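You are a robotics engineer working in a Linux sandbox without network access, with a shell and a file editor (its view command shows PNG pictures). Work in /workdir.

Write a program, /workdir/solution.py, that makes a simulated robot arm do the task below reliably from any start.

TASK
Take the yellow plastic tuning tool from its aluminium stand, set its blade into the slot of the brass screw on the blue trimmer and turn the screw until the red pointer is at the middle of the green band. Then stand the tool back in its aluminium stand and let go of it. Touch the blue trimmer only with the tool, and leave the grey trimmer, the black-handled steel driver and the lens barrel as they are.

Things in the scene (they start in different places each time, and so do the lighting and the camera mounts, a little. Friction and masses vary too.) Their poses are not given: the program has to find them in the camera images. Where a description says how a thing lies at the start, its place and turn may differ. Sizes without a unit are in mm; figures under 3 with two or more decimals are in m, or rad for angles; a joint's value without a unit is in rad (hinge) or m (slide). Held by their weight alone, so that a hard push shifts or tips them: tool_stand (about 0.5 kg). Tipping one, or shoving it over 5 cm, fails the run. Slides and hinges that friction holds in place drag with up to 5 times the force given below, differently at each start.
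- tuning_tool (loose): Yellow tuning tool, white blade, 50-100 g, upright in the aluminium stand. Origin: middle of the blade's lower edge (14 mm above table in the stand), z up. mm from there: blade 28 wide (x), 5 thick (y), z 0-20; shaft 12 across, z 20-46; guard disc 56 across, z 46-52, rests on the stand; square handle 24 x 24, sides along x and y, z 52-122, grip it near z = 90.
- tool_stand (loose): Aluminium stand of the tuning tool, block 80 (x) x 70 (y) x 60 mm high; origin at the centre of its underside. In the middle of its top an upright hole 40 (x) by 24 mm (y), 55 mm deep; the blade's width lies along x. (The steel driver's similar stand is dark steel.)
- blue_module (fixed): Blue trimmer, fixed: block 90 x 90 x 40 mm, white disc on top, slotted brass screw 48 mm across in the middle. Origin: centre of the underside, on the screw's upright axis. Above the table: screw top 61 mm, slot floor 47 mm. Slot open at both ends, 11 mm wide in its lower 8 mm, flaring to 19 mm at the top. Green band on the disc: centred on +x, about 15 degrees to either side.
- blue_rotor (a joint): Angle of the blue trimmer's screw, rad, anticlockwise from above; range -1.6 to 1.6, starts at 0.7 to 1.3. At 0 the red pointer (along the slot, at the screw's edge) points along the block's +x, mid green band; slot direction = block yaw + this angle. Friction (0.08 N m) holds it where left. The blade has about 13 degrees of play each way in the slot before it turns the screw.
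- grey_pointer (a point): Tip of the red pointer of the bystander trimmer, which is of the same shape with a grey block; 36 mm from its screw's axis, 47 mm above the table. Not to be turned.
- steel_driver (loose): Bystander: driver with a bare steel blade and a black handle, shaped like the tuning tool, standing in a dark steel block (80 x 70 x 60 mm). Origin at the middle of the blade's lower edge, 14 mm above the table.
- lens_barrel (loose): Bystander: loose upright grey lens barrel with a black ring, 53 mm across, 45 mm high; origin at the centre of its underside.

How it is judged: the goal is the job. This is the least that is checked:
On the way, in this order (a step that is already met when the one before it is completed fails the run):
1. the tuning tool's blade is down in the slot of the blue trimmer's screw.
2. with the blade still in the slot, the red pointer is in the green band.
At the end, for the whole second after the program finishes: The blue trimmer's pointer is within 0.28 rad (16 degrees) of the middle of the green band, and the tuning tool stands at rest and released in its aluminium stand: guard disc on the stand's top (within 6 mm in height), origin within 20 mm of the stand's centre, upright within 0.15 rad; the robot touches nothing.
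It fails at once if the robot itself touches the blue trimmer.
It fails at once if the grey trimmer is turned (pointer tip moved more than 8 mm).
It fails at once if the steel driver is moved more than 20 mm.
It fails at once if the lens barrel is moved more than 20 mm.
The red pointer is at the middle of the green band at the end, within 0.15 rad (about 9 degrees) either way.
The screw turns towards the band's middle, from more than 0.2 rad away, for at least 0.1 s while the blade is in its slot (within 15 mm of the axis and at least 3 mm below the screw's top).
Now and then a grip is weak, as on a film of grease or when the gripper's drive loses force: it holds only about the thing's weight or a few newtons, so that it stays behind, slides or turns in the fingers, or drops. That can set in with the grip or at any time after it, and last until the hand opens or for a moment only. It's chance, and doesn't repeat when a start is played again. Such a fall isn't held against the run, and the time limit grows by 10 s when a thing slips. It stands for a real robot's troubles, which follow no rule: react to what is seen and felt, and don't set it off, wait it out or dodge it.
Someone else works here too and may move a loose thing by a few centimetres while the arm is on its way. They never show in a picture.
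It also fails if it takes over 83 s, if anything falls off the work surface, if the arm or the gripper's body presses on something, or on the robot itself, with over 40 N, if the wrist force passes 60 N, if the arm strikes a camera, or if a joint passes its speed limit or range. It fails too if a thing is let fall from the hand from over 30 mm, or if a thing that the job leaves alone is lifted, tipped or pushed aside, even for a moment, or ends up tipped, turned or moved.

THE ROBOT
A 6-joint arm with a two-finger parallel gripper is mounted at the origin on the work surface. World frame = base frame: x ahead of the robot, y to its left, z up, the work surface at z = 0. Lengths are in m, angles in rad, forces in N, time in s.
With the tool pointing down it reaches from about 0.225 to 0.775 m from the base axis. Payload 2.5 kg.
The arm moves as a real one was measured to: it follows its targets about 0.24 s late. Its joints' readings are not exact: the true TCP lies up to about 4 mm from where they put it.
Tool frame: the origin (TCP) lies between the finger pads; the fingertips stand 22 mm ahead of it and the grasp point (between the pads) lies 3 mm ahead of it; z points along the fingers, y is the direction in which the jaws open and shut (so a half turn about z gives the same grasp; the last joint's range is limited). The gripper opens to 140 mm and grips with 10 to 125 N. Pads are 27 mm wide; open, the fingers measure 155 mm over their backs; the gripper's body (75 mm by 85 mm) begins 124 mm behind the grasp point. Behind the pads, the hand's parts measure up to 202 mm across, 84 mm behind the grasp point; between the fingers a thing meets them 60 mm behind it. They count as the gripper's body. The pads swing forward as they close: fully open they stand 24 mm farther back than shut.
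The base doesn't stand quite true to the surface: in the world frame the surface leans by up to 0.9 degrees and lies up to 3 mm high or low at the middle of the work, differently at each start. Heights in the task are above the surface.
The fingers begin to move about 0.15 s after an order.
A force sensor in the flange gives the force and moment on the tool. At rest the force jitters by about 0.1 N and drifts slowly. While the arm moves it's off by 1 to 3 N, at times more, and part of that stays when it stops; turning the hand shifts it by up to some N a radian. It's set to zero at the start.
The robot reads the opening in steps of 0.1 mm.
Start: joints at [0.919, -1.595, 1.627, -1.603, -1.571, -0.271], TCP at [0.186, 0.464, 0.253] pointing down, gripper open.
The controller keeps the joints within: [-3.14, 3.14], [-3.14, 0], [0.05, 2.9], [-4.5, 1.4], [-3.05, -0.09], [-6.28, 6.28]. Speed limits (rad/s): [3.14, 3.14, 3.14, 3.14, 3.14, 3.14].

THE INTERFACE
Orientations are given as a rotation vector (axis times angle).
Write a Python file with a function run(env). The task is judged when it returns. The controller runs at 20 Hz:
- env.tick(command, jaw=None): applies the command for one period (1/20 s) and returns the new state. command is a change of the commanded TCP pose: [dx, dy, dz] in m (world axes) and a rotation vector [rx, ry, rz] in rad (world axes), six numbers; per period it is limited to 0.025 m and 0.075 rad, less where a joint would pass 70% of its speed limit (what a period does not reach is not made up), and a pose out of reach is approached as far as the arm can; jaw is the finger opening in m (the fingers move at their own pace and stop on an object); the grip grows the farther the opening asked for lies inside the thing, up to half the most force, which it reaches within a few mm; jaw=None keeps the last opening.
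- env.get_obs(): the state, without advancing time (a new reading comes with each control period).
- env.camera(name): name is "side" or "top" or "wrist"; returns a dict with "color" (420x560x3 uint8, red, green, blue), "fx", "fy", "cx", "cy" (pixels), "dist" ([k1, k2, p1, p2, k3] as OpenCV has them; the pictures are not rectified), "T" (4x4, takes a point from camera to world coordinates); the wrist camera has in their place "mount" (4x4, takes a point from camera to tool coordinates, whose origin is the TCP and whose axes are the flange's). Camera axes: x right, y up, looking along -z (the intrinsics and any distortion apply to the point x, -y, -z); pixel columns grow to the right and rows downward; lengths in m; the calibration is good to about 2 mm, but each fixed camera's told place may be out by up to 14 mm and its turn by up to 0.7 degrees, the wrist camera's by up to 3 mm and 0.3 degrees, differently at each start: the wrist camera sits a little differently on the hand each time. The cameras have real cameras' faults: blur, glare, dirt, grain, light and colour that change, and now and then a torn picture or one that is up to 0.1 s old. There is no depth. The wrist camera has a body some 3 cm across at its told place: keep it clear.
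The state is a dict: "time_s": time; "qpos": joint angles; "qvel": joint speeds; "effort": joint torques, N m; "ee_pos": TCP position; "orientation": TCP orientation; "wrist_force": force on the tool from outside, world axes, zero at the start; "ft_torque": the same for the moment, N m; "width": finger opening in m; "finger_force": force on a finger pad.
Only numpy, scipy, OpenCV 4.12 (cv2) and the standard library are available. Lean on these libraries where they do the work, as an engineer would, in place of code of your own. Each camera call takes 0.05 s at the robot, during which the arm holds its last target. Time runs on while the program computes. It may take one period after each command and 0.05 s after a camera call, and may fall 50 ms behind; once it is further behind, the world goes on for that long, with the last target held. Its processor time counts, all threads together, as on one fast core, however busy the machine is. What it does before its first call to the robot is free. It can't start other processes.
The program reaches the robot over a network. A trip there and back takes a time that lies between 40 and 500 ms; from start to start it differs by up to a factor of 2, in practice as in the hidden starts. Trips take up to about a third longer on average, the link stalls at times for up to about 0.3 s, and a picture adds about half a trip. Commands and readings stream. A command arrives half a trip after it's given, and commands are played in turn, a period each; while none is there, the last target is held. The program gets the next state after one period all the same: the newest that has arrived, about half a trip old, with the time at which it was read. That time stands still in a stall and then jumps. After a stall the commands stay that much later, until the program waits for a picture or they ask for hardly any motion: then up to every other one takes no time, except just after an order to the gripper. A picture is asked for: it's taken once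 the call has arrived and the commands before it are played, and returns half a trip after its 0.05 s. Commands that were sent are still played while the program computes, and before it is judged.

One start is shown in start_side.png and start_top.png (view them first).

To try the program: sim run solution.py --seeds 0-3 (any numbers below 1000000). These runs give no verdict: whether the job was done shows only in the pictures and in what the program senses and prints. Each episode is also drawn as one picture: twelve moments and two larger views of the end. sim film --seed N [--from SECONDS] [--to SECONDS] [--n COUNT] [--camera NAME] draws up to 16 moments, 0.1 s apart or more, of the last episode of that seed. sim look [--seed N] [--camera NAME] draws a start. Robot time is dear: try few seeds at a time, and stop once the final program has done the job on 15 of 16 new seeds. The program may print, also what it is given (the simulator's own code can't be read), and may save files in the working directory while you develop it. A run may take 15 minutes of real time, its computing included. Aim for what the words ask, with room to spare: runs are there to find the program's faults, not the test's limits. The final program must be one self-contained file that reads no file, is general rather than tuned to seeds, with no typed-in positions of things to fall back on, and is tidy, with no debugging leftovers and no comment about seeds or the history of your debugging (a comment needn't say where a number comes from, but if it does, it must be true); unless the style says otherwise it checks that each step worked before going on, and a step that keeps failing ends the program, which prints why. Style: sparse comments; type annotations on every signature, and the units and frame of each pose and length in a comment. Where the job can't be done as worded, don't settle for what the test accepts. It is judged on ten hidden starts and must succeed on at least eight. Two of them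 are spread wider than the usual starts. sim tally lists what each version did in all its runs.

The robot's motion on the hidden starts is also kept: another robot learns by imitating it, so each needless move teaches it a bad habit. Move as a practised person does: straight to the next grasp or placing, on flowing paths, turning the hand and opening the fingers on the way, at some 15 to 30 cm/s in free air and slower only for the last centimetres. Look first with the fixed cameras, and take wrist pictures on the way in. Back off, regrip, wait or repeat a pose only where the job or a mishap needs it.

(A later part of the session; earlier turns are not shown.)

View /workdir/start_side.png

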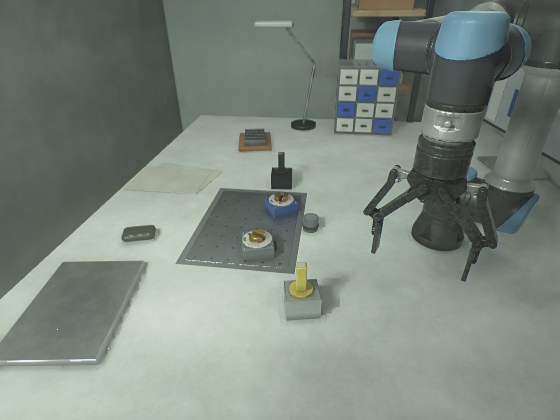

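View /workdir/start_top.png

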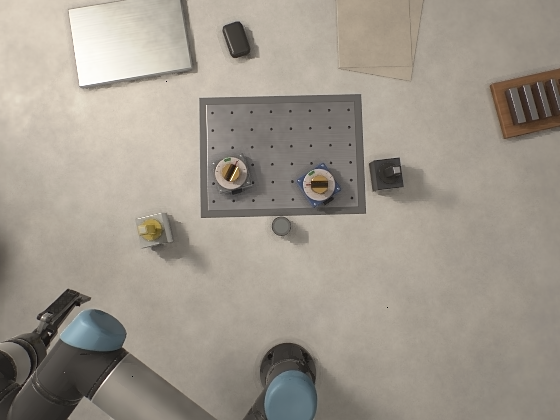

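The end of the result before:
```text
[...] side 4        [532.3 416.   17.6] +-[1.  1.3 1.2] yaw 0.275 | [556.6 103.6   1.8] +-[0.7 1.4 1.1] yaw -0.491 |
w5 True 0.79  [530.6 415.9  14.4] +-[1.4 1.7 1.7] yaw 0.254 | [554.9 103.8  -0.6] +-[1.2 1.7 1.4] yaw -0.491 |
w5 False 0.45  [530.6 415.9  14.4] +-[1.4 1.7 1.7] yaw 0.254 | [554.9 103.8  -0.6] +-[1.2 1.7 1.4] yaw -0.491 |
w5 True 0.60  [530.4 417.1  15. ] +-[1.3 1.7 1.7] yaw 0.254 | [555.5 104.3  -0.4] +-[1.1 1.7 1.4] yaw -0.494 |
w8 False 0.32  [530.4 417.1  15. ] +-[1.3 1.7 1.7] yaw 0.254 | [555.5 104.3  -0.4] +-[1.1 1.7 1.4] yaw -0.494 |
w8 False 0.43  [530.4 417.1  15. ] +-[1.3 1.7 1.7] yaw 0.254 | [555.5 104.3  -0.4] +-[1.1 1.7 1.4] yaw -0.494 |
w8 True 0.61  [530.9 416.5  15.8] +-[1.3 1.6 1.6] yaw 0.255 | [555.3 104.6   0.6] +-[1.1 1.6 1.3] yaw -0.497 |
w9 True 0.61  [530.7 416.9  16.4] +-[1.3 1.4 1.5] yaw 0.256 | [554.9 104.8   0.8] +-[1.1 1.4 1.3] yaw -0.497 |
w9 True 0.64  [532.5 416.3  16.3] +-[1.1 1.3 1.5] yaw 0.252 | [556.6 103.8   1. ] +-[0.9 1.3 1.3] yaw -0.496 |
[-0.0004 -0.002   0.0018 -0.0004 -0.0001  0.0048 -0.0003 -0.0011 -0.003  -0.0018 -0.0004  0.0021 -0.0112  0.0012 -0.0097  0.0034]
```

```bash
cd /workdir; cat > dev/motion.py <<'E'


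# ---------------------------------------------------------------- motion

PERIOD = 0.05  # s


def progress(distance: float, speed: float, ramp: int = 9) -> Array:
    """Share of a move done after each period, for a cruise at speed and ramps of so many periods."""
    cruise = np.ones(max(int(np.ceil(abs(distance) / speed / PERIOD)), 1))
    done = np.cumsum(np.convolve(cruise, np.hanning(ramp + 2)[1:-1]))
    return done / done[-1]


def turn_between(start: Array, goal: Array) -> Array:
    """Rotation vector (rad, world) from one pose to another."""
    return Rotation.from_matrix(goal[:3, :3] @ start[:3, :3].T).as_rotvec()


def downward(position: Any, yaw: float) -> Array:
    """Pose of a hand that points down at position (m, world), its x axis at yaw (rad)."""
    return pose(position, (0, 0, yaw)) @ pose(turn=(np.pi, 0, 0))


class Arm:
    """Streams targets to the robot. Poses here are as the joint readings put them."""

    def __init__(self, env: Any) -> None:
        self.env = env
        self.state = env.get_obs()
        self.target = self.hand()

    def hand(self) -> Array:
        return pose(self.state["ee_pos"], self.state["orientation"])

    def step(self, target: Array | None = None, jaw: float | None = None) -> None:
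        target = self.target if target is None else target
        command = np.r_[target[:3, 3] - self.target[:3, 3], turn_between(self.target, target)]
        self.state, self.target = self.env.tick(command, jaw), target

    def wait(self, done: Callable[[], bool], limit: float, jaw: float | None = None) -> bool:
        for _ in range(round(limit / PERIOD)):
            self.step(jaw=jaw)
            if done():
                return True
        return False

    def lag(self) -> float:
        return float(np.linalg.norm(self.target[:3, 3] - self.state["ee_pos"]))

    def follow(self, goal: Array, across: Array, heights: Array, jaw: float | None,
               stop: Callable[[], bool] | None) -> bool:
        start, turn = self.target, turn_between(self.target, goal)
        for share, z in zip(across, heights):
            target = pose(turn=share * turn) @ start
            target[:3, 3] = *(start[:2, 3] + share * (goal[:2, 3] - start[:2, 3])), z
            self.step(target, jaw)
            if stop and stop():
                return False
        return True

    def line(self, goal: Array, speed: float, jaw: float | None = None,
             stop: Callable[[], bool] | None = None) -> bool:
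        way = goal[:3, 3] - self.target[:3, 3]
        angle = np.linalg.norm(turn_between(self.target, goal))
        done = progress(max(np.linalg.norm(way), angle * speed / 1.1), speed)
        return self.follow(goal, done, self.target[2, 3] + done * way[2], jaw, stop)

    def arc(self, goal: Array, height: float, clear: float, jaw: float | None = None,
            stop: Callable[[], bool] | None = None) -> bool:
        z = self.target[2, 3]
        rise = max(height - z, 0.0)
        fall = z + rise - goal[2, 3]
        distance = np.linalg.norm(goal[:2, 3] - self.target[:2, 3])
        angle = np.linalg.norm(turn_between(self.target, goal))
        up, down = progress(rise, 0.22), progress(fall, 0.2)
        over = progress(max(distance, angle * 0.3 / 1.1), 0.3)
        set_off = int(np.searchsorted(up * rise, min(clear, rise)))
        sink = set_off + max(int(np.searchsorted(over * distance, distance - 0.05)) - 3, 0)
        sink = max(sink, len(up) - 6)
        ticks = np.arange(max(set_off + len(over), sink + len(down)))

        def at(done: Array, first: int) -> Array:
            return np.interp(ticks - first, np.arange(len(done)), done, left=0)

        return self.follow(goal, at(over, set_off), z + rise * at(up, 0) - fall * at(down, sink), jaw, stop)
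E
cat > dev/logger.py <<'E'


class _Log:
    def __init__(s, env): s.env=env; s.log=[]; s.pics=[]; s.marks=[]
    def get_obs(s): return s.env.get_obs()
    def tick(s,c,jaw=None):
        o=s.env.tick(c,jaw); s.log.append((np.array(c),jaw,o)); return o
    def camera(s,n):
        a=s.env.get_obs(); c=s.env.camera(n); s.pics.append((n,c,a,s.env.get_obs(),len(s.log))); return c
_run=run
def run(env):
    import pickle,os
    L=_Log(env)
    try: _run(L)
    finally:
        import zlib
        f='/workdir/data/r_%s_%04d.pkl'%(_TAG,int(abs(L.pics[0][1]['T'][0,3])*1e7)%10000)
        pickle.dump((L.log,L.pics),open(f,'wb')); print(f)
E
cat > dev/exp1.py <<'E'

def run(env):
    arm=Arm(env); sc=Scene()
    def take(n):
        c=env.camera(n); arm.state=env.get_obs(); v=View(n,c,arm.state); sc.reset(AGE,(.04,),.08)
        if n!='wrist': sc.calibrate(v)
        return v
    def told(T):
        q=arm.state['qpos']; T=T.copy(); T[:3,3]-=link_poses(q+sc.x[JOINTS])[5][:3,3]-link_poses(q)[5][:3,3]; return T
    def mark(s): print(s,len(env.log),round(arm.state['time_s'],2))
    def settle(): arm.wait(lambda:arm.lag()<.002,1)
    top,side=take('top'),take('side'); print(sc.find_dial(top,side),sc.find_tool(top,side))
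    A=np.arange(.4,1.6,.02); rot=(sc.slot_angle(top,A)[0]+sc.pointer_angle(top,A)[0])/2; print('rotor',rot)
    def grasp(up): S=stood_pose(sc.x); return told(downward(apply(S,(0,0,.093))+[0,0,up],yaw_of(S)))
    arm.line(grasp(.075),.3,jaw=.065); settle(); mark('hover')
    for n in ('wrist','side','top'):
        v=take(n); print(n,sc.fit(TOOL,stood_pose,v),sc.fit(FULL_STAND,stand_pose,v,need=.3),stood_pose(sc.x)[:3,3])
    G=grasp(0); arm.line(G,.15); mark('close'); arm.wait(lambda:False,1.,jaw=.015)
    for j in (.020,.022,.023,.015): arm.wait(lambda:False,.8,jaw=j); print(j,arm.state['width'],arm.state['finger_force'])
    sc.reset(HELD,(.002,.0003,.0015,.005,.02,.01),0); sc.holding=True
    def at(z,yaw,lat=0.):
        D=dial_pose(sc.x); T=pose(apply(D,(0,0,z)),(0,0,yaw))@pose((0,lat,0)); H=T@np.linalg.inv(tool_in_hand(sc.x))
        return told(H)
    yaw=yaw_of(dial_pose(sc.x))+rot
    mark('carry'); arm.arc(at(.078,yaw),.245,.055); settle(); mark('hover2')
    for n in ('wrist','side','top'):
        v=take(n); print(n,sc.fit(TOOL,held_pose,v,need=.3),sc.fit(DIAL,dial_pose,v,need=.3),dial_pose(sc.x)[:3,3],sc.x[HELD].round(4))
    arm.line(at(.066,yaw),.05); settle(); f0=arm.state['wrist_force'].copy()
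    F=lambda:np.linalg.norm(arm.state['wrist_force']-f0)
    mark('in'); print(arm.line(at(.051,yaw),.012,stop=lambda:F()>6)); settle(); take('wrist')
    for nm,g in (('down',at(.041,yaw)),('lat+',at(.050,yaw,.009)),('lat-',at(.050,yaw,-.009))):
        mark(nm); arm.line(g,.005,stop=lambda:F()>8); arm.wait(lambda:False,.7); arm.line(at(.050,yaw),.03); arm.wait(lambda:False,.4)
    mark('turn'); end=yaw_of(dial_pose(sc.x))-.22
    for s in progress(yaw-end,.6): arm.step(at(.050,yaw+s*(end-yaw)))
    arm.wait(lambda:False,.6); mark('turned'); v=take('wrist'); print(sc.pointer_angle(v,np.arange(-.6,.6,.01))); take('side')
    arm.line(at(.050,end+.15),.1)
    mark('back'); S=stand_pose(sc.x); G=told(pose(apply(S,(0,0,.014)),(0,0,yaw_of(S)))@np.linalg.inv(tool_in_hand(sc.x)))
    arm.arc(pose((0,0,.07))@G,.245,.02); settle(); take('wrist');take('side'); v=take('top'); print(sc.pointer_angle(v,np.arange(-.6,.6,.01)),sc.slot_angle(v,np.arange(-.6,.6,.01)))
    f0=arm.state['wrist_force'].copy(); mark('place'); arm.line(pose((0,0,.005))@G,.04,stop=lambda:F()>6); arm.line(pose((0,0,-.006))@G,.008,stop=lambda:F()>5); arm.wait(lambda:False,.6)
    mark('open'); arm.wait(lambda:False,.5,jaw=.065); arm.line(pose((0,0,.08))@G,.2); settle()
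E
(cat dev/vis.py dev/motion.py dev/exp1.py dev/logger.py; echo "_TAG='e1'") > dev/run.py; sim run dev/run.py --seeds 0
```

```text
seed 0: ran (43.13 s, 0.52 s of it while the program computed)
  peaks (forces smoothed over 0.04 s; joint_speed as a share of its limit): {'wrist_N': 33.83, 'joint_speed': 0.27}
  printed:
    True True
    rotor 1.0970123684362956
    hover 44 3.1
    wrist True True [0.5309186  0.41569026 0.01442118]
    side True True [0.53252273 0.41470922 0.01666686]
    top None None [0.53246722 0.41543001 0.01710234]
    close 62 5.19
    0.02 0.02365 21.81974083185196
    0.022 0.02332 36.34607970714569
    0.023 0.02332 36.34745657444
    0.015 0.02288 61.07216477394104
    carry 146 9.38
    hover2 199 12.05
    wrist True True [0.55615354 0.10424106 0.0023255 ] [-0.0011 -0.0001 -0.0001 -0.0008  0.0017 -0.0004]
    side True True [0.55616739 0.10420986 0.00248428] [-0.0009 -0.0001 -0.0001 -0.0011  0.0018 -0.0004]
    top None None [0.55618321 0.10428021 0.0024357 ] [-0.0009 -0.0001 -0.0001 -0.0011  0.0018 -0.0004]
    in 218 14.24
    True
    down 254 16.4
    lat+ 327 20.05
    lat- 398 23.62
    turn 475 27.47
    turned 539 30.68
    (0.019586122116038666, 0.4200219213962555)
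    back 550 32.01
    (0.035470073503251834, 0.011594641022384167) (0.04000000000000059, 0.024429183453321457)
    place 601 35.67
    open 682 39.73
    /workdir/data/r_e1_8985.pkl
seed 0 drawn, picture: /workdir/pics/film_4_0.png
1 run
```

```bash
cd /workdir; cat > dev/show.py <<'E'
import sys,pickle,numpy as np,cv2
from scipy.spatial.transform import Rotation as R
np.set_printoptions(suppress=True,linewidth=220,precision=2,floatmode='fixed',sign=' ')
log,pics=pickle.load(open(sys.argv[1],'rb'));p=pics[0][2]['ee_pos'].copy();r=R.from_rotvec(pics[0][2]['orientation'])
rng=[tuple(map(int,a.split(':'))) for a in sys.argv[2:]]
for i,(c,j,o) in enumerate(log):
    p+=c[:3];r=R.from_rotvec(c[3:])*r
    if any(i in range(*g) for g in rng):
        M=R.from_rotvec(o['orientation']).as_matrix();y=np.arctan2(M[1,0],M[0,0]);Z=R.from_euler('z',-y);Mt=r.as_matrix()
        print(i,'%.2f'%o['time_s'],'tg',p*1e3,'%.3f'%np.arctan2(Mt[1,0],Mt[0,0]),'err',Z.apply(o['ee_pos']-p)*1e3,'y %.3f'%y,'F',Z.apply(o['wrist_force']),'M',Z.apply(o['ft_torque']),'w %.1f ff %.0f'%(o['width']*1e3,o['finger_force']),j or '')
E
python3 dev/show.py data/r_e1_8985.pkl 60:146:3 146:170:2 236:550:3 630:700:3; python3 -c "
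import cv2,numpy as np,pickle
log,pics=pickle.load(open('data/r_e1_8985.pkl','rb'))
w=[cv2.resize(c['color'][{'wrist':np.s_[130:340,190:400],'side':np.s_[140:350,140:350],'top':np.s_[70:280,70:280]}[n]][...,::-1],None,fx=2,fy=2,interpolation=cv2.INTER_CUBIC) for n,c,*_ in pics[2:]]
cv2.imwrite('dev/m.png',np.vstack([np.hstack(w[i*4:i*4+4]) for i in range(3)]))"
```

View /workdir/dev/m.png

```text
60 5.15 tg [ 532.68  414.77  108.99] 0.262 err [-0.04  1.30 44.43] y 0.271 F [ 0.95 -3.17 -0.08] M [-0.11 -0.06 -0.03] w 65.0 ff 0 
63 5.30 tg [ 532.68  414.77  108.85] 0.262 err [  0.11   0.78  25.55] y 0.267 F [ 3.25 -3.21 -0.78] M [-0.09 -0.10 -0.04] w 65.0 ff 0 0.015
66 5.46 tg [ 532.68  414.77  108.85] 0.262 err [ 0.00  0.31  9.97] y 0.264 F [ 1.96 -3.38 -0.31] M [-0.11 -0.06 -0.05] w 65.0 ff 0 0.015
69 5.60 tg [ 532.68  414.77  108.85] 0.262 err [ 0.02  0.11  3.49] y 0.263 F [ 2.10 -3.03 -0.09] M [-0.07 -0.08 -0.02] w 64.1 ff 0 0.015
72 5.75 tg [ 532.68  414.77  108.85] 0.262 err [ 0.00  0.07  1.11] y 0.263 F [ 2.68 -3.52  0.04] M [-0.12 -0.09 -0.03] w 28.1 ff 0 0.015
75 5.89 tg [ 532.68  414.77  108.85] 0.262 err [ 0.32  0.07  1.04] y 0.262 F [ 0.90 -3.91  7.80] M [-0.19  0.49  0.02] w 22.9 ff 62 0.015
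78 6.05 tg [ 532.68  414.77  108.85] 0.262 err [ 0.41  0.10  1.04] y 0.262 F [ 1.28 -3.81  8.63] M [-0.11  0.40 -0.02] w 22.9 ff 62 0.015
81 6.17 tg [ 532.68  414.77  108.85] 0.262 err [ 0.41  0.11  0.98] y 0.262 F [ 1.07 -3.57  8.93] M [-0.12  0.45 -0.02] w 22.9 ff 62 0.015
84 6.34 tg [ 532.68  414.77  108.85] 0.262 err [ 0.41  0.14  1.00] y 0.262 F [ 1.36 -3.81  8.78] M [-0.13  0.48 -0.01] w 22.9 ff 62 0.02
87 6.51 tg [ 532.68  414.77  108.85] 0.262 err [ 0.40  0.14  0.97] y 0.262 F [ 1.09 -3.81  9.00] M [-0.12  0.47 -0.01] w 22.9 ff 62 0.02
90 6.64 tg [ 532.68  414.77  108.85] 0.262 err [ 0.41  0.12  0.99] y 0.262 F [ 1.29 -3.88  9.10] M [-0.13  0.46 -0.02] w 22.9 ff 62 0.02
93 6.80 tg [ 532.68  414.77  108.85] 0.262 err [ 0.40  0.13  0.99] y 0.262 F [ 1.26 -3.66  9.18] M [-0.12  0.47 -0.00] w 22.9 ff 62 0.02
96 6.96 tg [ 532.68  414.77  108.85] 0.262 err [ 0.23  0.08  0.43] y 0.262 F [ 2.82 -2.77  1.93] M [ 0.09 -0.21 -0.05] w 23.7 ff 22 0.02
99 7.10 tg [ 532.68  414.77  108.85] 0.262 err [ 0.19  0.08  0.28] y 0.262 F [ 2.83 -2.65  1.99] M [ 0.06 -0.18 -0.05] w 23.7 ff 22 0.022
102 7.24 tg [ 532.68  414.77  108.85] 0.262 err [ 0.18  0.11  0.28] y 0.262 F [ 2.95 -2.80  2.00] M [ 0.07 -0.19 -0.04] w 23.7 ff 22 0.022
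105 7.40 tg [ 532.68  414.77  108.85] 0.262 err [ 0.18  0.09  0.30] y 0.262 F [ 2.81 -2.90  2.04] M [ 0.08 -0.18 -0.05] w 23.7 ff 22 0.022
108 7.55 tg [ 532.68  414.77  108.85] 0.262 err [ 0.20  0.11  0.34] y 0.262 F [ 2.61 -2.92  2.48] M [ 0.03 -0.14 -0.04] w 23.3 ff 36 0.022
111 7.68 tg [ 532.68  414.77  108.85] 0.262 err [ 0.18  0.11  0.32] y 0.262 F [ 2.60 -2.99  2.33] M [ 0.03 -0.14 -0.03] w 23.3 ff 36 0.022
114 7.85 tg [ 532.68  414.77  108.85] 0.262 err [ 0.17  0.11  0.33] y 0.262 F [ 2.60 -3.00  2.20] M [ 0.04 -0.13 -0.04] w 23.3 ff 36 0.023
117 7.99 tg [ 532.68  414.77  108.85] 0.262 err [ 0.19  0.11  0.32] y 0.262 F [ 2.70 -3.07  2.23] M [ 0.04 -0.16 -0.03] w 23.3 ff 36 0.023
120 8.14 tg [ 532.68  414.77  108.85] 0.262 err [ 0.17  0.09  0.30] y 0.262 F [ 2.75 -2.96  2.48] M [ 0.04 -0.13 -0.04] w 23.3 ff 36 0.023
123 8.30 tg [ 532.68  414.77  108.85] 0.262 err [ 0.18  0.09  0.32] y 0.262 F [ 2.90 -2.95  2.12] M [ 0.03 -0.14 -0.05] w 23.3 ff 36 0.023
126 8.45 tg [ 532.68  414.77  108.85] 0.262 err [ 0.20  0.08  0.31] y 0.262 F [ 2.85 -2.82  2.53] M [ 0.04 -0.14 -0.04] w 23.3 ff 36 0.023
129 8.61 tg [ 532.68  414.77  108.85] 0.262 err [ 0.21  0.07  0.37] y 0.262 F [ 2.62 -3.00  2.35] M [ 0.03 -0.14 -0.03] w 23.3 ff 36 0.023
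132 8.75 tg [ 532.68  414.77  108.85] 0.262 err [ 0.20  0.10  0.36] y 0.262 F [ 2.60 -2.96  2.16] M [ 0.03 -0.14 -0.03] w 23.3 ff 36 0.015
135 8.89 tg [ 532.68  414.77  108.85] 0.262 err [ 0.18  0.10  0.30] y 0.262 F [ 2.64 -2.92  2.40] M [ 0.04 -0.13 -0.03] w 23.3 ff 36 0.015
138 9.05 tg [ 532.68  414.77  108.85] 0.262 err [ 0.21  0.08  0.39] y 0.262 F [ 2.18 -3.34  2.55] M [-0.02 -0.06 -0.04] w 22.9 ff 61 0.015
141 9.19 tg [ 532.68  414.77  108.85] 0.262 err [ 0.25  0.06  0.41] y 0.262 F [ 2.10 -3.32  2.92] M [-0.03 -0.08 -0.04] w 22.9 ff 61 0.015
144 9.35 tg [ 532.68  414.77  108.85] 0.262 err [ 0.19  0.10  0.36] y 0.262 F [ 2.36 -3.35  2.79] M [-0.03 -0.09 -0.03] w 22.9 ff 61 0.015
146 9.43 tg [ 532.68  414.77  109.05] 0.262 err [ 0.23  0.08  0.18] y 0.262 F [ 2.27 -3.23  2.86] M [-0.01 -0.09 -0.03] w 22.9 ff 61 
148 9.54 tg [ 532.68  414.77  112.27] 0.262 err [ 0.22  0.10 -3.02] y 0.262 F [ 2.31 -3.22  2.74] M [-0.01 -0.09 -0.05] w 22.9 ff 61 
150 9.65 tg [ 532.68  414.77  122.74] 0.262 err [  0.19   0.08 -13.54] y 0.262 F [ 2.14 -3.41  3.00] M [-0.04 -0.07 -0.03] w 22.9 ff 61 
152 9.75 tg [ 532.68  414.77  140.47] 0.262 err [  0.21   0.06 -31.23] y 0.262 F [ 2.15 -3.35  2.43] M [ 0.01 -0.12 -0.03] w 22.9 ff 61 
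154 9.86 tg [ 532.68  414.77  161.22] 0.262 err [ -0.03   0.03 -51.69] y 0.262 F [ 1.96 -3.15 -1.24] M [-0.10 -0.07 -0.01] w 22.9 ff 61 
156 9.95 tg [ 532.80  413.17  182.16] 0.264 err [  0.12   1.58 -70.23] y 0.262 F [ 2.29 -3.32 -1.52] M [-0.12 -0.07 -0.03] w 22.9 ff 61 
158 10.05 tg [ 533.50  403.97  203.11] 0.274 err [  1.85  10.63 -83.84] y 0.262 F [ 2.55 -2.20 -2.17] M [-0.08 -0.09 -0.03] w 22.9 ff 61 
160 10.13 tg [ 535.06  383.45  222.93] 0.297 err [  5.86  30.87 -93.23] y 0.262 F [ 3.40 -3.20 -2.81] M [-0.10 -0.11 -0.04] w 22.9 ff 61 
162 10.25 tg [ 537.20  355.32  237.39] 0.328 err [ 11.41  58.49 -88.39] y 0.263 F [ 1.63 -2.53 -1.36] M [-0.07 -0.08 -0.04] w 22.9 ff 61 
164 10.35 tg [ 539.46  325.60  243.88] 0.360 err [ 16.99  85.96 -75.81] y 0.265 F [ 2.23 -3.28 -1.77] M [-0.00 -0.10 -0.03] w 22.9 ff 61 
166 10.43 tg [ 541.72  295.88  245.00] 0.393 err [ 22.42 110.74 -61.99] y 0.270 F [ 3.11 -1.81 -1.04] M [ 0.08 -0.12 -0.04] w 22.9 ff 61 
168 10.55 tg [ 543.98  266.15  245.00] 0.425 err [ 27.48 122.70 -37.55] y 0.289 F [ 3.03 -1.96  0.02] M [ 0.07 -0.10 -0.04] w 22.9 ff 61 
236 15.19 tg [ 556.67  105.23  151.30] 0.605 err [ 0.03 -0.03  5.46] y 0.605 F [ 1.19 -2.15 -0.12] M [-0.05 -0.04  0.00] w 22.9 ff 61 
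239 15.34 tg [ 556.64  105.23  149.50] 0.605 err [ 0.03  0.00  5.52] y 0.605 F [ 0.86 -2.26 -0.74] M [-0.07 -0.03 -0.01] w 22.9 ff 61 
242 15.47 tg [ 556.62  105.24  147.70] 0.605 err [ 0.02 -0.00  5.73] y 0.605 F [ 0.76 -2.22 -0.78] M [-0.05 -0.03 -0.00] w 22.9 ff 61 
245 15.64 tg [ 556.60  105.25  146.10] 0.605 err [ 0.01  0.01  5.33] y 0.605 F [ 1.74 -2.82 -0.84] M [-0.07 -0.04 -0.05] w 22.9 ff 61 
248 15.79 tg [ 556.60  105.25  145.37] 0.605 err [ 0.01 -0.00  4.27] y 0.605 F [ 1.91 -2.12 -0.95] M [-0.06 -0.05 -0.02] w 22.9 ff 61 
251 15.93 tg [ 556.60  105.25  145.30] 0.605 err [-0.02  0.02  2.65] y 0.605 F [ 1.69 -1.63 -0.67] M [-0.06 -0.06 -0.01] w 22.9 ff 61 
254 16.40 tg [ 556.59  105.25  145.30] 0.605 err [-0.02  0.01  0.09] y 0.605 F [ 0.79 -1.86 -0.44] M [-0.04 -0.05 -0.01] w 22.9 ff 61 
257 16.62 tg [ 556.59  105.25  145.12] 0.605 err [-0.03  0.05  0.13] y 0.605 F [ 1.19 -1.89 -0.44] M [-0.03 -0.02 -0.02] w 22.9 ff 61 
260 16.77 tg [ 556.58  105.25  144.55] 0.605 err [-0.00  0.01  0.73] y 0.605 F [ 1.21 -1.88 -0.42] M [-0.04 -0.02 -0.00] w 22.9 ff 61 
263 16.91 tg [ 556.57  105.25  143.80] 0.605 err [-0.02  0.01  1.40] y 0.605 F [ 1.32 -2.08 -0.39] M [-0.05 -0.04 -0.02] w 22.9 ff 61 
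266 17.07 tg [ 556.56  105.26  143.05] 0.605 err [ 0.02  0.04  1.94] y 0.605 F [ 1.35 -1.73 -0.30] M [-0.05 -0.05 -0.01] w 22.9 ff 61 
269 17.23 tg [ 556.55  105.26  142.30] 0.605 err [ 0.02  0.04  2.14] y 0.605 F [ 1.07 -2.21 -0.42] M [-0.06 -0.04 -0.01] w 22.9 ff 61 
272 17.33 tg [ 556.54  105.26  141.55] 0.605 err [ 0.02  0.03  2.44] y 0.605 F [ 1.09 -2.18 -0.69] M [-0.06 -0.03 -0.03] w 22.9 ff 61 
275 17.52 tg [ 556.53  105.26  140.80] 0.605 err [-0.01  0.04  2.30] y 0.605 F [ 0.62 -2.54 -0.92] M [-0.09 -0.02 -0.02] w 22.9 ff 61 
278 17.67 tg [ 556.52  105.27  140.05] 0.605 err [-0.02  0.03  2.31] y 0.605 F [ 0.29 -2.36 -1.06] M [-0.08  0.01 -0.00] w 22.9 ff 61 
281 17.83 tg [ 556.51  105.27  139.30] 0.605 err [ 0.01  0.02  2.23] y 0.605 F [ 0.86 -1.61 -0.94] M [-0.05 -0.02  0.00] w 22.9 ff 61 
284 17.98 tg [ 556.50  105.27  138.55] 0.605 err [ 0.00 -0.02  2.27] y 0.605 F [ 1.01 -1.98 -0.67] M [-0.06 -0.05 -0.01] w 22.9 ff 61 
287 18.12 tg [ 556.49  105.27  137.80] 0.605 err [-0.02  0.05  2.28] y 0.605 F [ 1.50 -2.08 -0.45] M [-0.06 -0.06 -0.01] w 22.9 ff 61 
290 18.27 tg [ 556.48  105.28  137.05] 0.605 err [ 0.16 -0.09  2.74] y 0.605 F [ 0.15 -1.20  6.48] M [ 0.30  0.36 -0.02] w 22.9 ff 62 
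293 18.43 tg [ 556.48  105.28  136.80] 0.605 err [ 0.36 -0.20  2.78] y 0.605 F [-1.33 -0.54 14.89] M [ 0.70  0.86 -0.01] w 22.9 ff 62 
296 18.57 tg [ 556.48  105.28  136.80] 0.605 err [ 0.56 -0.31  2.66] y 0.605 F [-2.69  0.30 22.65] M [ 0.95  1.36 -0.01] w 23.0 ff 63 
299 18.73 tg [ 556.48  105.28  136.80] 0.605 err [ 0.77 -0.47  2.54] y 0.605 F [-3.20  0.95 27.22] M [ 1.17  1.53 -0.01] w 23.0 ff 64 
302 18.87 tg [ 556.48  105.28  136.80] 0.605 err [ 0.86 -0.48  2.49] y 0.605 F [-3.89  1.76 30.21] M [ 1.54  1.87 -0.02] w 23.0 ff 64 
305 19.02 tg [ 556.48  105.28  136.80] 0.605 err [ 0.88 -0.52  2.49] y 0.605 F [-4.26  1.77 30.80] M [ 1.62  1.98 -0.01] w 23.0 ff 64 
308 19.17 tg [ 556.48  105.28  137.29] 0.605 err [ 0.89 -0.52  2.01] y 0.605 F [-3.98  1.94 31.11] M [ 1.63  2.01 -0.01] w 23.0 ff 64 
311 19.32 tg [ 556.50  105.27  139.94] 0.605 err [ 0.87 -0.47 -0.66] y 0.605 F [-4.15  2.10 31.10] M [ 1.65  2.00 -0.02] w 23.0 ff 64 
314 19.47 tg [ 556.53  105.26  143.21] 0.605 err [ 0.84 -0.43 -3.93] y 0.605 F [-4.21  1.81 30.06] M [ 1.53  1.93 -0.02] w 23.0 ff 64 
317 19.62 tg [ 556.54  105.25  144.27] 0.605 err [ 0.64 -0.33 -4.71] y 0.605 F [-0.80 -0.47 16.76] M [ 0.62  0.88 -0.04] w 22.9 ff 63 
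320 19.77 tg [ 556.54  105.25  144.30] 0.605 err [ 0.04  0.01 -4.17] y 0.605 F [ 1.35 -2.20 -0.88] M [-0.04 -0.03 -0.02] w 22.9 ff 61 
323 19.93 tg [ 556.54  105.25  144.30] 0.605 err [-0.03  0.05 -1.92] y 0.605 F [ 1.24 -2.32 -0.59] M [-0.07 -0.05 -0.02] w 22.9 ff 61 
326 20.05 tg [ 556.54  105.25  144.30] 0.605 err [ 0.01  0.08 -0.83] y 0.605 F [ 1.23 -1.91 -0.99] M [-0.04 -0.05 -0.03] w 22.9 ff 61 
329 20.23 tg [ 556.49  105.32  144.30] 0.605 err [ 0.00 -0.04 -0.24] y 0.605 F [ 1.38 -1.80 -0.98] M [-0.05 -0.04 -0.02] w 22.9 ff 61 
332 20.38 tg [ 556.24  105.69  144.30] 0.605 err [-0.00 -0.50 -0.09] y 0.605 F [ 1.28 -2.17 -1.05] M [-0.07 -0.05 -0.03] w 22.9 ff 61 
335 20.50 tg [ 555.83  106.28  144.30] 0.605 err [-0.02 -1.20 -0.05] y 0.605 F [ 1.61 -2.29 -1.09] M [-0.06 -0.05 -0.03] w 22.9 ff 61 
338 20.67 tg [ 555.41  106.90  144.30] 0.605 err [-0.01 -1.82 -0.02] y 0.605 F [ 1.67 -2.17 -1.16] M [-0.07 -0.04 -0.02] w 22.9 ff 61 
341 20.82 tg [ 554.98  107.52  144.30] 0.605 err [-0.01 -2.16 -0.04] y 0.605 F [ 1.41 -2.20 -0.84] M [-0.07 -0.03 -0.01] w 22.9 ff 61 
344 20.98 tg [ 554.55  108.13  144.30] 0.605 err [-0.02 -2.26 -0.03] y 0.605 F [ 1.33 -2.25 -1.17] M [-0.06 -0.04 -0.02] w 22.9 ff 61 
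347 21.12 tg [ 554.13  108.75  144.30] 0.605 err [-0.01 -2.31 -0.03] y 0.605 F [ 1.14 -2.21 -0.89] M [-0.07 -0.03 -0.03] w 22.9 ff 61 
350 21.27 tg [ 553.70  109.37  144.30] 0.605 err [-0.02 -2.28 -0.03] y 0.605 F [ 1.44 -2.13 -0.58] M [-0.06 -0.05 -0.02] w 22.9 ff 61 
353 21.38 tg [ 553.28  109.98  144.30] 0.605 err [-0.03 -2.73 -0.01] y 0.605 F [ 1.28 -3.78 -1.02] M [-0.78 -0.05 -0.03] w 22.9 ff 61 
356 21.57 tg [ 552.85  110.60  144.30] 0.605 err [-0.07 -3.01  0.11] y 0.605 F [ 1.69 -6.74 -1.95] M [-1.98 -0.08 -0.04] w 22.9 ff 61 
359 21.70 tg [ 552.43  111.22  144.30] 0.605 err [-0.06 -3.42  0.18] y 0.604 F [ 1.36 -8.74 -2.51] M [-2.78 -0.10 -0.03] w 22.9 ff 61 
362 21.88 tg [ 552.14  111.63  144.30] 0.605 err [-0.09 -3.48  0.25] y 0.604 F [  1.48 -11.70  -3.00] M [-3.91 -0.11 -0.05] w 22.9 ff 61 
365 22.02 tg [ 552.14  111.63  144.30] 0.605 err [-0.12 -3.15  0.35] y 0.604 F [  1.78 -13.88  -3.13] M [-4.85 -0.13 -0.04] w 22.9 ff 61 
368 22.15 tg [ 552.14  111.63  144.30] 0.605 err [-0.15 -2.86  0.44] y 0.604 F [  1.52 -15.75  -3.81] M [-5.75 -0.12 -0.03] w 22.9 ff 61 
371 22.15 tg [ 552.14  111.63  144.30] 0.605 err [-0.15 -2.86  0.44] y 0.604 F [  1.52 -15.75  -3.81] M [-5.75 -0.12 -0.03] w 22.9 ff 61 
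374 22.47 tg [ 552.14  111.63  144.30] 0.605 err [-0.14 -2.59  0.52] y 0.604 F [  1.67 -17.87  -4.27] M [-6.55 -0.16 -0.03] w 22.9 ff 61 
377 22.62 tg [ 552.22  111.51  144.30] 0.605 err [-0.16 -2.41  0.52] y 0.604 F [  1.88 -18.29  -4.10] M [-6.60 -0.18 -0.06] w 22.9 ff 61 
380 22.75 tg [ 553.12  110.22  144.30] 0.605 err [-0.16 -0.82  0.50] y 0.604 F [  1.96 -18.13  -4.30] M [-6.62 -0.17 -0.06] w 22.9 ff 61 
383 22.93 tg [ 555.00  107.49  144.30] 0.605 err [-0.17  2.46  0.49] y 0.604 F [  1.99 -18.03  -3.97] M [-6.59 -0.17 -0.05] w 22.9 ff 61 
386 23.04 tg [ 556.31  105.59  144.30] 0.605 err [-0.16  4.60  0.49] y 0.604 F [  1.59 -17.12  -3.40] M [-6.16 -0.07 -0.04] w 22.9 ff 61 
389 23.23 tg [ 556.55  105.24  144.30] 0.605 err [-0.10  4.04  0.44] y 0.604 F [ 0.46 -8.89  0.37] M [-3.14  0.24 -0.04] w 22.9 ff 63 
392 23.37 tg [ 556.55  105.24  144.30] 0.605 err [-0.02  2.81  0.13] y 0.605 F [ 1.48 -2.34 -0.58] M [-0.23 -0.04 -0.03] w 22.9 ff 63 
395 23.52 tg [ 556.55  105.24  144.30] 0.605 err [-0.04  1.17 -0.05] y 0.605 F [ 1.39 -1.80 -0.77] M [-0.07 -0.05  0.00] w 22.9 ff 63 
398 23.68 tg [ 556.55  105.24  144.30] 0.605 err [-0.04  0.42 -0.07] y 0.605 F [ 0.61 -2.25 -0.66] M [-0.06 -0.03 -0.02] w 22.9 ff 63 
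401 23.81 tg [ 556.65  105.09  144.30] 0.605 err [-0.03  0.37 -0.05] y 0.605 F [ 0.90 -2.14 -0.83] M [-0.07 -0.03 -0.02] w 22.9 ff 63 
404 23.98 tg [ 556.98  104.62  144.30] 0.605 err [-0.02  0.83 -0.03] y 0.605 F [ 0.79 -2.21 -1.06] M [-0.05 -0.04 -0.02] w 22.9 ff 63 
407 24.06 tg [ 557.40  104.01  144.30] 0.605 err [-0.03  1.55 -0.05] y 0.605 F [ 0.90 -2.26 -1.19] M [-0.05 -0.02 -0.03] w 22.9 ff 63 
410 24.06 tg [ 557.83  103.39  144.30] 0.605 err [-0.03  2.30 -0.05] y 0.605 F [ 0.90 -2.26 -1.19] M [-0.05 -0.02 -0.03] w 22.9 ff 63 
413 24.43 tg [ 558.25  102.78  144.30] 0.605 err [-0.06  2.48 -0.06] y 0.605 F [ 1.04 -2.59 -0.60] M [-0.06 -0.02 -0.01] w 22.9 ff 63 
416 24.56 tg [ 558.68  102.16  144.30] 0.605 err [-0.03  3.03 -0.05] y 0.605 F [ 1.03 -2.06 -0.78] M [-0.05 -0.03 -0.01] w 22.9 ff 63 
419 24.73 tg [ 559.11  101.55  144.30] 0.605 err [-0.02  3.27 -0.08] y 0.605 F [ 0.56 -1.37 -0.65] M [-0.04 -0.02 -0.00] w 22.9 ff 63 
422 24.86 tg [ 559.53  100.93  144.30] 0.605 err [-0.06  3.36 -0.07] y 0.605 F [ 1.26 -1.84 -0.82] M [-0.06 -0.03 -0.03] w 22.9 ff 63 
425 25.02 tg [ 559.96  100.31  144.30] 0.605 err [-0.03  3.37 -0.04] y 0.605 F [ 1.08 -1.82 -0.76] M [-0.05 -0.05  0.00] w 22.9 ff 63 
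428 25.16 tg [ 560.39   99.70  144.30] 0.605 err [-0.01  3.41 -0.05] y 0.605 F [ 1.03 -1.68 -0.82] M [ 0.11 -0.04 -0.02] w 22.9 ff 63 
431 25.32 tg [ 560.81   99.08  144.30] 0.605 err [-0.01  3.77 -0.15] y 0.605 F [ 1.09  1.15 -0.48] M [ 1.14 -0.02 -0.01] w 22.9 ff 63 
434 25.47 tg [ 561.24   98.47  144.30] 0.605 err [-0.00  4.12 -0.23] y 0.605 F [ 1.24  3.33  0.08] M [ 2.10 -0.01 -0.02] w 22.9 ff 63 
437 25.62 tg [ 561.56   98.00  144.30] 0.605 err [ 0.07  4.35 -0.30] y 0.606 F [ 0.94  5.74  0.94] M [ 3.15 -0.00 -0.03] w 22.9 ff 63 
440 25.77 tg [ 561.62   97.91  144.30] 0.605 err [ 0.04  4.07 -0.36] y 0.606 F [ 1.03  8.20  1.79] M [ 4.14  0.02 -0.01] w 22.9 ff 63 
443 25.92 tg [ 561.62   97.91  144.30] 0.605 err [ 0.08  3.74 -0.46] y 0.606 F [  1.00  10.95   2.04] M [ 5.17  0.05 -0.01] w 22.9 ff 63 
446 26.07 tg [ 561.62   97.91  144.30] 0.605 err [ 0.09  3.37 -0.58] y 0.606 F [  1.09  13.54   3.21] M [ 6.34  0.05 -0.03] w 22.9 ff 63 
449 26.23 tg [ 561.62   97.91  144.30] 0.605 err [ 0.14  3.11 -0.61] y 0.606 F [  0.83  15.43   3.57] M [ 7.10  0.07 -0.01] w 22.8 ff 63 
452 26.38 tg [ 561.62   97.91  144.30] 0.605 err [ 0.17  3.06 -0.65] y 0.606 F [  0.78  15.98   3.57] M [ 7.39  0.11 -0.02] w 22.8 ff 63 
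455 26.52 tg [ 561.35   98.31  144.30] 0.605 err [ 0.15  2.54 -0.67] y 0.606 F [  0.55  16.44   3.75] M [ 7.47  0.14 -0.01] w 22.8 ff 63 
458 26.68 tg [ 559.84  100.50  144.31] 0.605 err [ 0.13 -0.13 -0.65] y 0.606 F [  0.61  16.24   3.33] M [ 7.45  0.09 -0.01] w 22.8 ff 63 
461 26.82 tg [ 557.67  103.64  144.31] 0.605 err [ 0.19 -3.82 -0.64] y 0.607 F [  0.71  15.71   3.20] M [ 7.32  0.03 -0.02] w 22.8 ff 63 
464 26.92 tg [ 556.64  105.13  144.31] 0.605 err [ 0.12 -5.45 -0.65] y 0.606 F [  1.01  13.94   1.66] M [ 6.54 -0.12 -0.02] w 22.8 ff 63 
467 27.12 tg [ 556.55  105.26  144.31] 0.605 err [ 0.02 -4.21 -0.53] y 0.606 F [ 1.71  3.19 -2.19] M [ 2.16 -0.12 -0.03] w 22.9 ff 65 
470 27.27 tg [ 556.55  105.26  144.31] 0.605 err [-0.03 -3.09 -0.09] y 0.605 F [ 1.70 -2.36 -1.06] M [-0.05 -0.05 -0.02] w 22.9 ff 65 
473 27.43 tg [ 556.55  105.26  144.31] 0.605 err [-0.03 -1.84 -0.05] y 0.605 F [ 1.69 -2.39 -0.85] M [-0.09 -0.05 -0.02] w 22.9 ff 65 
476 27.57 tg [ 556.55  105.25  144.30] 0.602 err [-0.01 -0.69 -0.06] y 0.605 F [ 1.42 -2.02 -0.57] M [-0.05 -0.06 -0.02] w 22.9 ff 65 
479 27.73 tg [ 556.57  105.22  144.30] 0.565 err [-0.04 -0.15 -0.05] y 0.605 F [ 1.17 -2.10 -0.94] M [-0.07 -0.04 -0.02] w 22.9 ff 65 
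482 27.88 tg [ 556.62  105.16  144.31] 0.485 err [-0.06  0.09 -0.08] y 0.604 F [ 1.01 -2.15 -0.79] M [-0.06 -0.04 -0.03] w 22.9 ff 65 
485 28.00 tg [ 556.66  105.09  144.31] 0.396 err [-0.01  0.20 -0.03] y 0.597 F [ 0.94 -2.16 -0.74] M [-0.06 -0.04 -0.02] w 22.9 ff 65 
488 28.18 tg [ 556.69  105.02  144.31] 0.306 err [-0.01  0.27 -0.02] y 0.556 F [ 1.31 -2.39 -1.30] M [-0.07 -0.03 -0.02] w 22.9 ff 65 
491 28.32 tg [ 556.72  104.94  144.30] 0.216 err [-0.03  0.31 -0.06] y 0.489 F [ 1.76 -2.92 -0.34] M [-0.07 -0.07 -0.03] w 22.9 ff 65 
494 28.42 tg [ 556.74  104.86  144.30] 0.126 err [-0.02  0.29 -0.03] y 0.439 F [ 1.25 -2.60 -0.45] M [-0.10 -0.05 -0.02] w 22.9 ff 65 
497 28.42 tg [ 556.76  104.77  144.30] 0.037 err [ 0.00  0.37 -0.03] y 0.439 F [ 1.25 -2.60 -0.45] M [-0.10 -0.05 -0.02] w 22.9 ff 65 
500 28.77 tg [ 556.77  104.69  144.30] -0.053 err [-0.00  0.12  0.01] y 0.254 F [ 2.53 -4.06 -0.97] M [-0.66 -0.12  0.09] w 22.9 ff 65 
503 28.93 tg [ 556.77  104.61  144.30] -0.143 err [-0.01  0.16 -0.03] y 0.221 F [ 2.93 -5.01 -0.71] M [-0.69 -0.14  0.11] w 22.9 ff 65 
506 29.07 tg [ 556.76  104.52  144.30] -0.232 err [ 0.03  0.12 -0.00] y 0.164 F [ 3.72 -5.45 -1.03] M [-0.77 -0.19  0.10] w 22.9 ff 65 
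509 29.23 tg [ 556.74  104.44  144.30] -0.322 err [ 0.04  0.13 -0.01] y 0.086 F [ 3.17 -5.99 -1.35] M [-0.84 -0.23  0.09] w 22.9 ff 65 
512 29.38 tg [ 556.72  104.36  144.30] -0.412 err [ 0.08  0.09  0.02] y -0.000 F [ 3.67 -5.74 -1.10] M [-0.91 -0.26  0.09] w 22.9 ff 65 
515 29.52 tg [ 556.69  104.28  144.30] -0.502 err [ 0.08  0.07 -0.03] y -0.089 F [ 3.94 -4.98 -1.32] M [-1.01 -0.29  0.09] w 22.9 ff 65 
518 29.68 tg [ 556.65  104.21  144.30] -0.591 err [ 0.12  0.04 -0.00] y -0.178 F [ 5.07 -5.98 -1.03] M [-1.07 -0.39  0.08] w 22.9 ff 65 
521 29.79 tg [ 556.61  104.14  144.30] -0.671 err [ 0.14  0.02  0.01] y -0.248 F [ 4.94 -5.15 -0.47] M [-1.10 -0.40  0.08] w 22.9 ff 65 
524 29.98 tg [ 556.59  104.12  144.30] -0.708 err [ 0.15 -0.08 -0.01] y -0.358 F [ 6.36 -5.64 -0.55] M [-1.20 -0.47  0.04] w 22.9 ff 65 
527 30.12 tg [ 556.59  104.11  144.30] -0.711 err [ 0.18 -0.16  0.01] y -0.448 F [ 6.30 -6.16  0.29] M [-1.27 -0.55  0.06] w 22.9 ff 65 
530 30.15 tg [ 556.59  104.11  144.30] -0.711 err [ 0.16 -0.18 -0.03] y -0.462 F [ 6.59 -6.51  0.16] M [-1.27 -0.57  0.07] w 22.9 ff 65 
533 30.40 tg [ 556.59  104.11  144.30] -0.711 err [ 0.20 -0.35 -0.03] y -0.607 F [ 8.10 -6.23 -0.07] M [-1.36 -0.70  0.05] w 22.9 ff 65 
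536 30.57 tg [ 556.59  104.11  144.30] -0.711 err [ 0.23 -0.42 -0.02] y -0.673 F [ 8.39 -6.85 -0.09] M [-1.39 -0.77  0.03] w 22.9 ff 65 
539 31.50 tg [ 556.59  104.11  144.30] -0.710 err [ 0.23 -0.45 -0.02] y -0.711 F [ 8.50 -6.17  0.38] M [-1.37 -0.80  0.04] w 22.9 ff 65 
542 31.62 tg [ 556.62  104.16  144.30] -0.675 err [ 0.26 -0.51 -0.05] y -0.711 F [ 8.35 -6.35  0.47] M [-1.40 -0.80  0.04] w 22.9 ff 65 
545 31.76 tg [ 556.67  104.28  144.28] -0.596 err [ 0.28 -0.61 -0.03] y -0.711 F [ 8.26 -6.33  0.38] M [-1.38 -0.81  0.03] w 22.9 ff 65 
548 31.82 tg [ 556.69  104.32  144.27] -0.562 err [ 0.32 -0.67 -0.00] y -0.710 F [ 8.59 -6.15  0.58] M [-1.37 -0.80  0.03] w 22.9 ff 65 
630 37.17 tg [ 531.07  417.37  128.39] 0.276 err [-0.01  0.02 19.19] y 0.276 F [ 2.33 -3.69 -0.30] M [-0.10 -0.08 -0.02] w 22.9 ff 65 
633 37.33 tg [ 531.07  417.37  122.48] 0.276 err [-0.01  0.03 18.91] y 0.276 F [ 2.58 -3.37 -0.46] M [-0.12 -0.08 -0.03] w 22.9 ff 65 
636 37.50 tg [ 531.07  417.37  117.21] 0.276 err [-0.03  0.02 17.61] y 0.276 F [ 2.60 -3.88 -0.61] M [-0.11 -0.07 -0.04] w 22.9 ff 65 
639 37.61 tg [ 531.07  417.37  114.81] 0.276 err [-0.01  0.04 15.77] y 0.276 F [ 2.23 -3.65 -1.06] M [-0.12 -0.07 -0.04] w 22.9 ff 65 
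642 37.78 tg [ 531.07  417.37  114.59] 0.276 err [ 0.01 -0.00  9.20] y 0.276 F [ 2.30 -3.40 -0.42] M [-0.10 -0.08 -0.03] w 22.9 ff 65 
645 37.94 tg [ 531.07  417.37  114.32] 0.276 err [-0.07  0.02  4.28] y 0.276 F [ 2.42 -2.82 -0.44] M [-0.09 -0.07 -0.03] w 22.9 ff 65 
648 38.09 tg [ 531.07  417.37  113.42] 0.276 err [-0.07 -0.00  2.51] y 0.276 F [ 2.36 -3.10 -0.59] M [-0.11 -0.06 -0.03] w 22.9 ff 65 
651 38.24 tg [ 531.07  417.37  112.24] 0.276 err [-0.06  0.02  2.66] y 0.276 F [ 2.58 -4.07 -0.25] M [-0.11 -0.09 -0.05] w 22.9 ff 65 
654 38.39 tg [ 531.07  417.37  111.07] 0.276 err [-0.04  0.02  3.22] y 0.276 F [ 2.87 -3.61 -0.39] M [-0.12 -0.10 -0.03] w 22.9 ff 65 
657 38.52 tg [ 531.07  417.37  109.89] 0.276 err [-0.03 -0.01  3.59] y 0.276 F [ 2.97 -3.32 -0.39] M [-0.10 -0.11 -0.05] w 22.9 ff 65 
660 38.69 tg [ 531.07  417.37  108.71] 0.276 err [-0.02  0.04  3.65] y 0.276 F [ 2.70 -3.06 -0.88] M [-0.10 -0.11 -0.03] w 22.9 ff 65 
663 38.80 tg [ 531.07  417.37  107.53] 0.276 err [-0.03  0.05  4.00] y 0.276 F [ 2.76 -3.29 -0.67] M [-0.10 -0.10 -0.04] w 22.9 ff 65 
666 38.97 tg [ 531.07  417.37  106.35] 0.276 err [-0.05  0.02  3.85] y 0.276 F [ 2.95 -2.73 -0.70] M [-0.09 -0.09 -0.04] w 22.9 ff 65 
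669 39.13 tg [ 531.07  417.37  105.17] 0.276 err [ 0.16  0.05  4.05] y 0.276 F [ 1.79 -2.70  5.83] M [-0.11  0.26 -0.02] w 22.9 ff 65 
672 39.30 tg [ 531.07  417.37  105.17] 0.276 err [ 0.62  0.19  3.80] y 0.276 F [ 0.25 -3.62 16.00] M [-0.10  0.80 -0.03] w 22.9 ff 67 
675 39.42 tg [ 531.07  417.37  105.17] 0.276 err [ 0.94  0.24  3.69] y 0.276 F [-0.71 -4.06 23.44] M [-0.16  1.24 -0.01] w 22.9 ff 67 
678 39.57 tg [ 531.07  417.37  105.17] 0.276 err [ 1.27  0.33  3.56] y 0.276 F [-2.00 -4.17 29.94] M [-0.23  1.76 -0.01] w 22.9 ff 68 
681 39.73 tg [ 531.07  417.37  105.17] 0.276 err [ 1.38  0.37  3.51] y 0.276 F [-2.53 -4.44 32.80] M [-0.29  1.98 -0.02] w 22.9 ff 68 
684 39.86 tg [ 531.07  417.37  105.17] 0.276 err [ 1.39  0.36  3.51] y 0.276 F [-2.90 -4.44 33.47] M [-0.33  2.10 -0.03] w 22.9 ff 68 0.065
687 40.04 tg [ 531.07  417.37  105.17] 0.276 err [ 1.41  0.39  3.52] y 0.276 F [-3.07 -4.50 33.76] M [-0.33  2.15 -0.02] w 22.9 ff 68 0.065
690 40.19 tg [ 531.07  417.37  105.17] 0.276 err [ 0.45  0.14  1.57] y 0.276 F [ 2.77 -3.16 -0.55] M [-0.10 -0.04 -0.04] w 34.9 ff 0 0.065
693 40.34 tg [ 531.07  417.37  106.18] 0.276 err [-0.02  0.03 -0.95] y 0.276 F [ 2.28 -3.48  0.17] M [-0.11 -0.08 -0.04] w 64.8 ff 0 
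696 40.49 tg [ 531.07  417.37  117.62] 0.276 err [  0.00   0.01 -12.42] y 0.276 F [ 2.53 -3.20  0.08] M [-0.11 -0.08 -0.04] w 65.0 ff 0 
699 40.64 tg [ 531.07  417.37  142.70] 0.276 err [ -0.00   0.01 -37.39] y 0.276 F [ 2.47 -3.07  0.19] M [-0.08 -0.05 -0.03] w 65.0 ff 0
```

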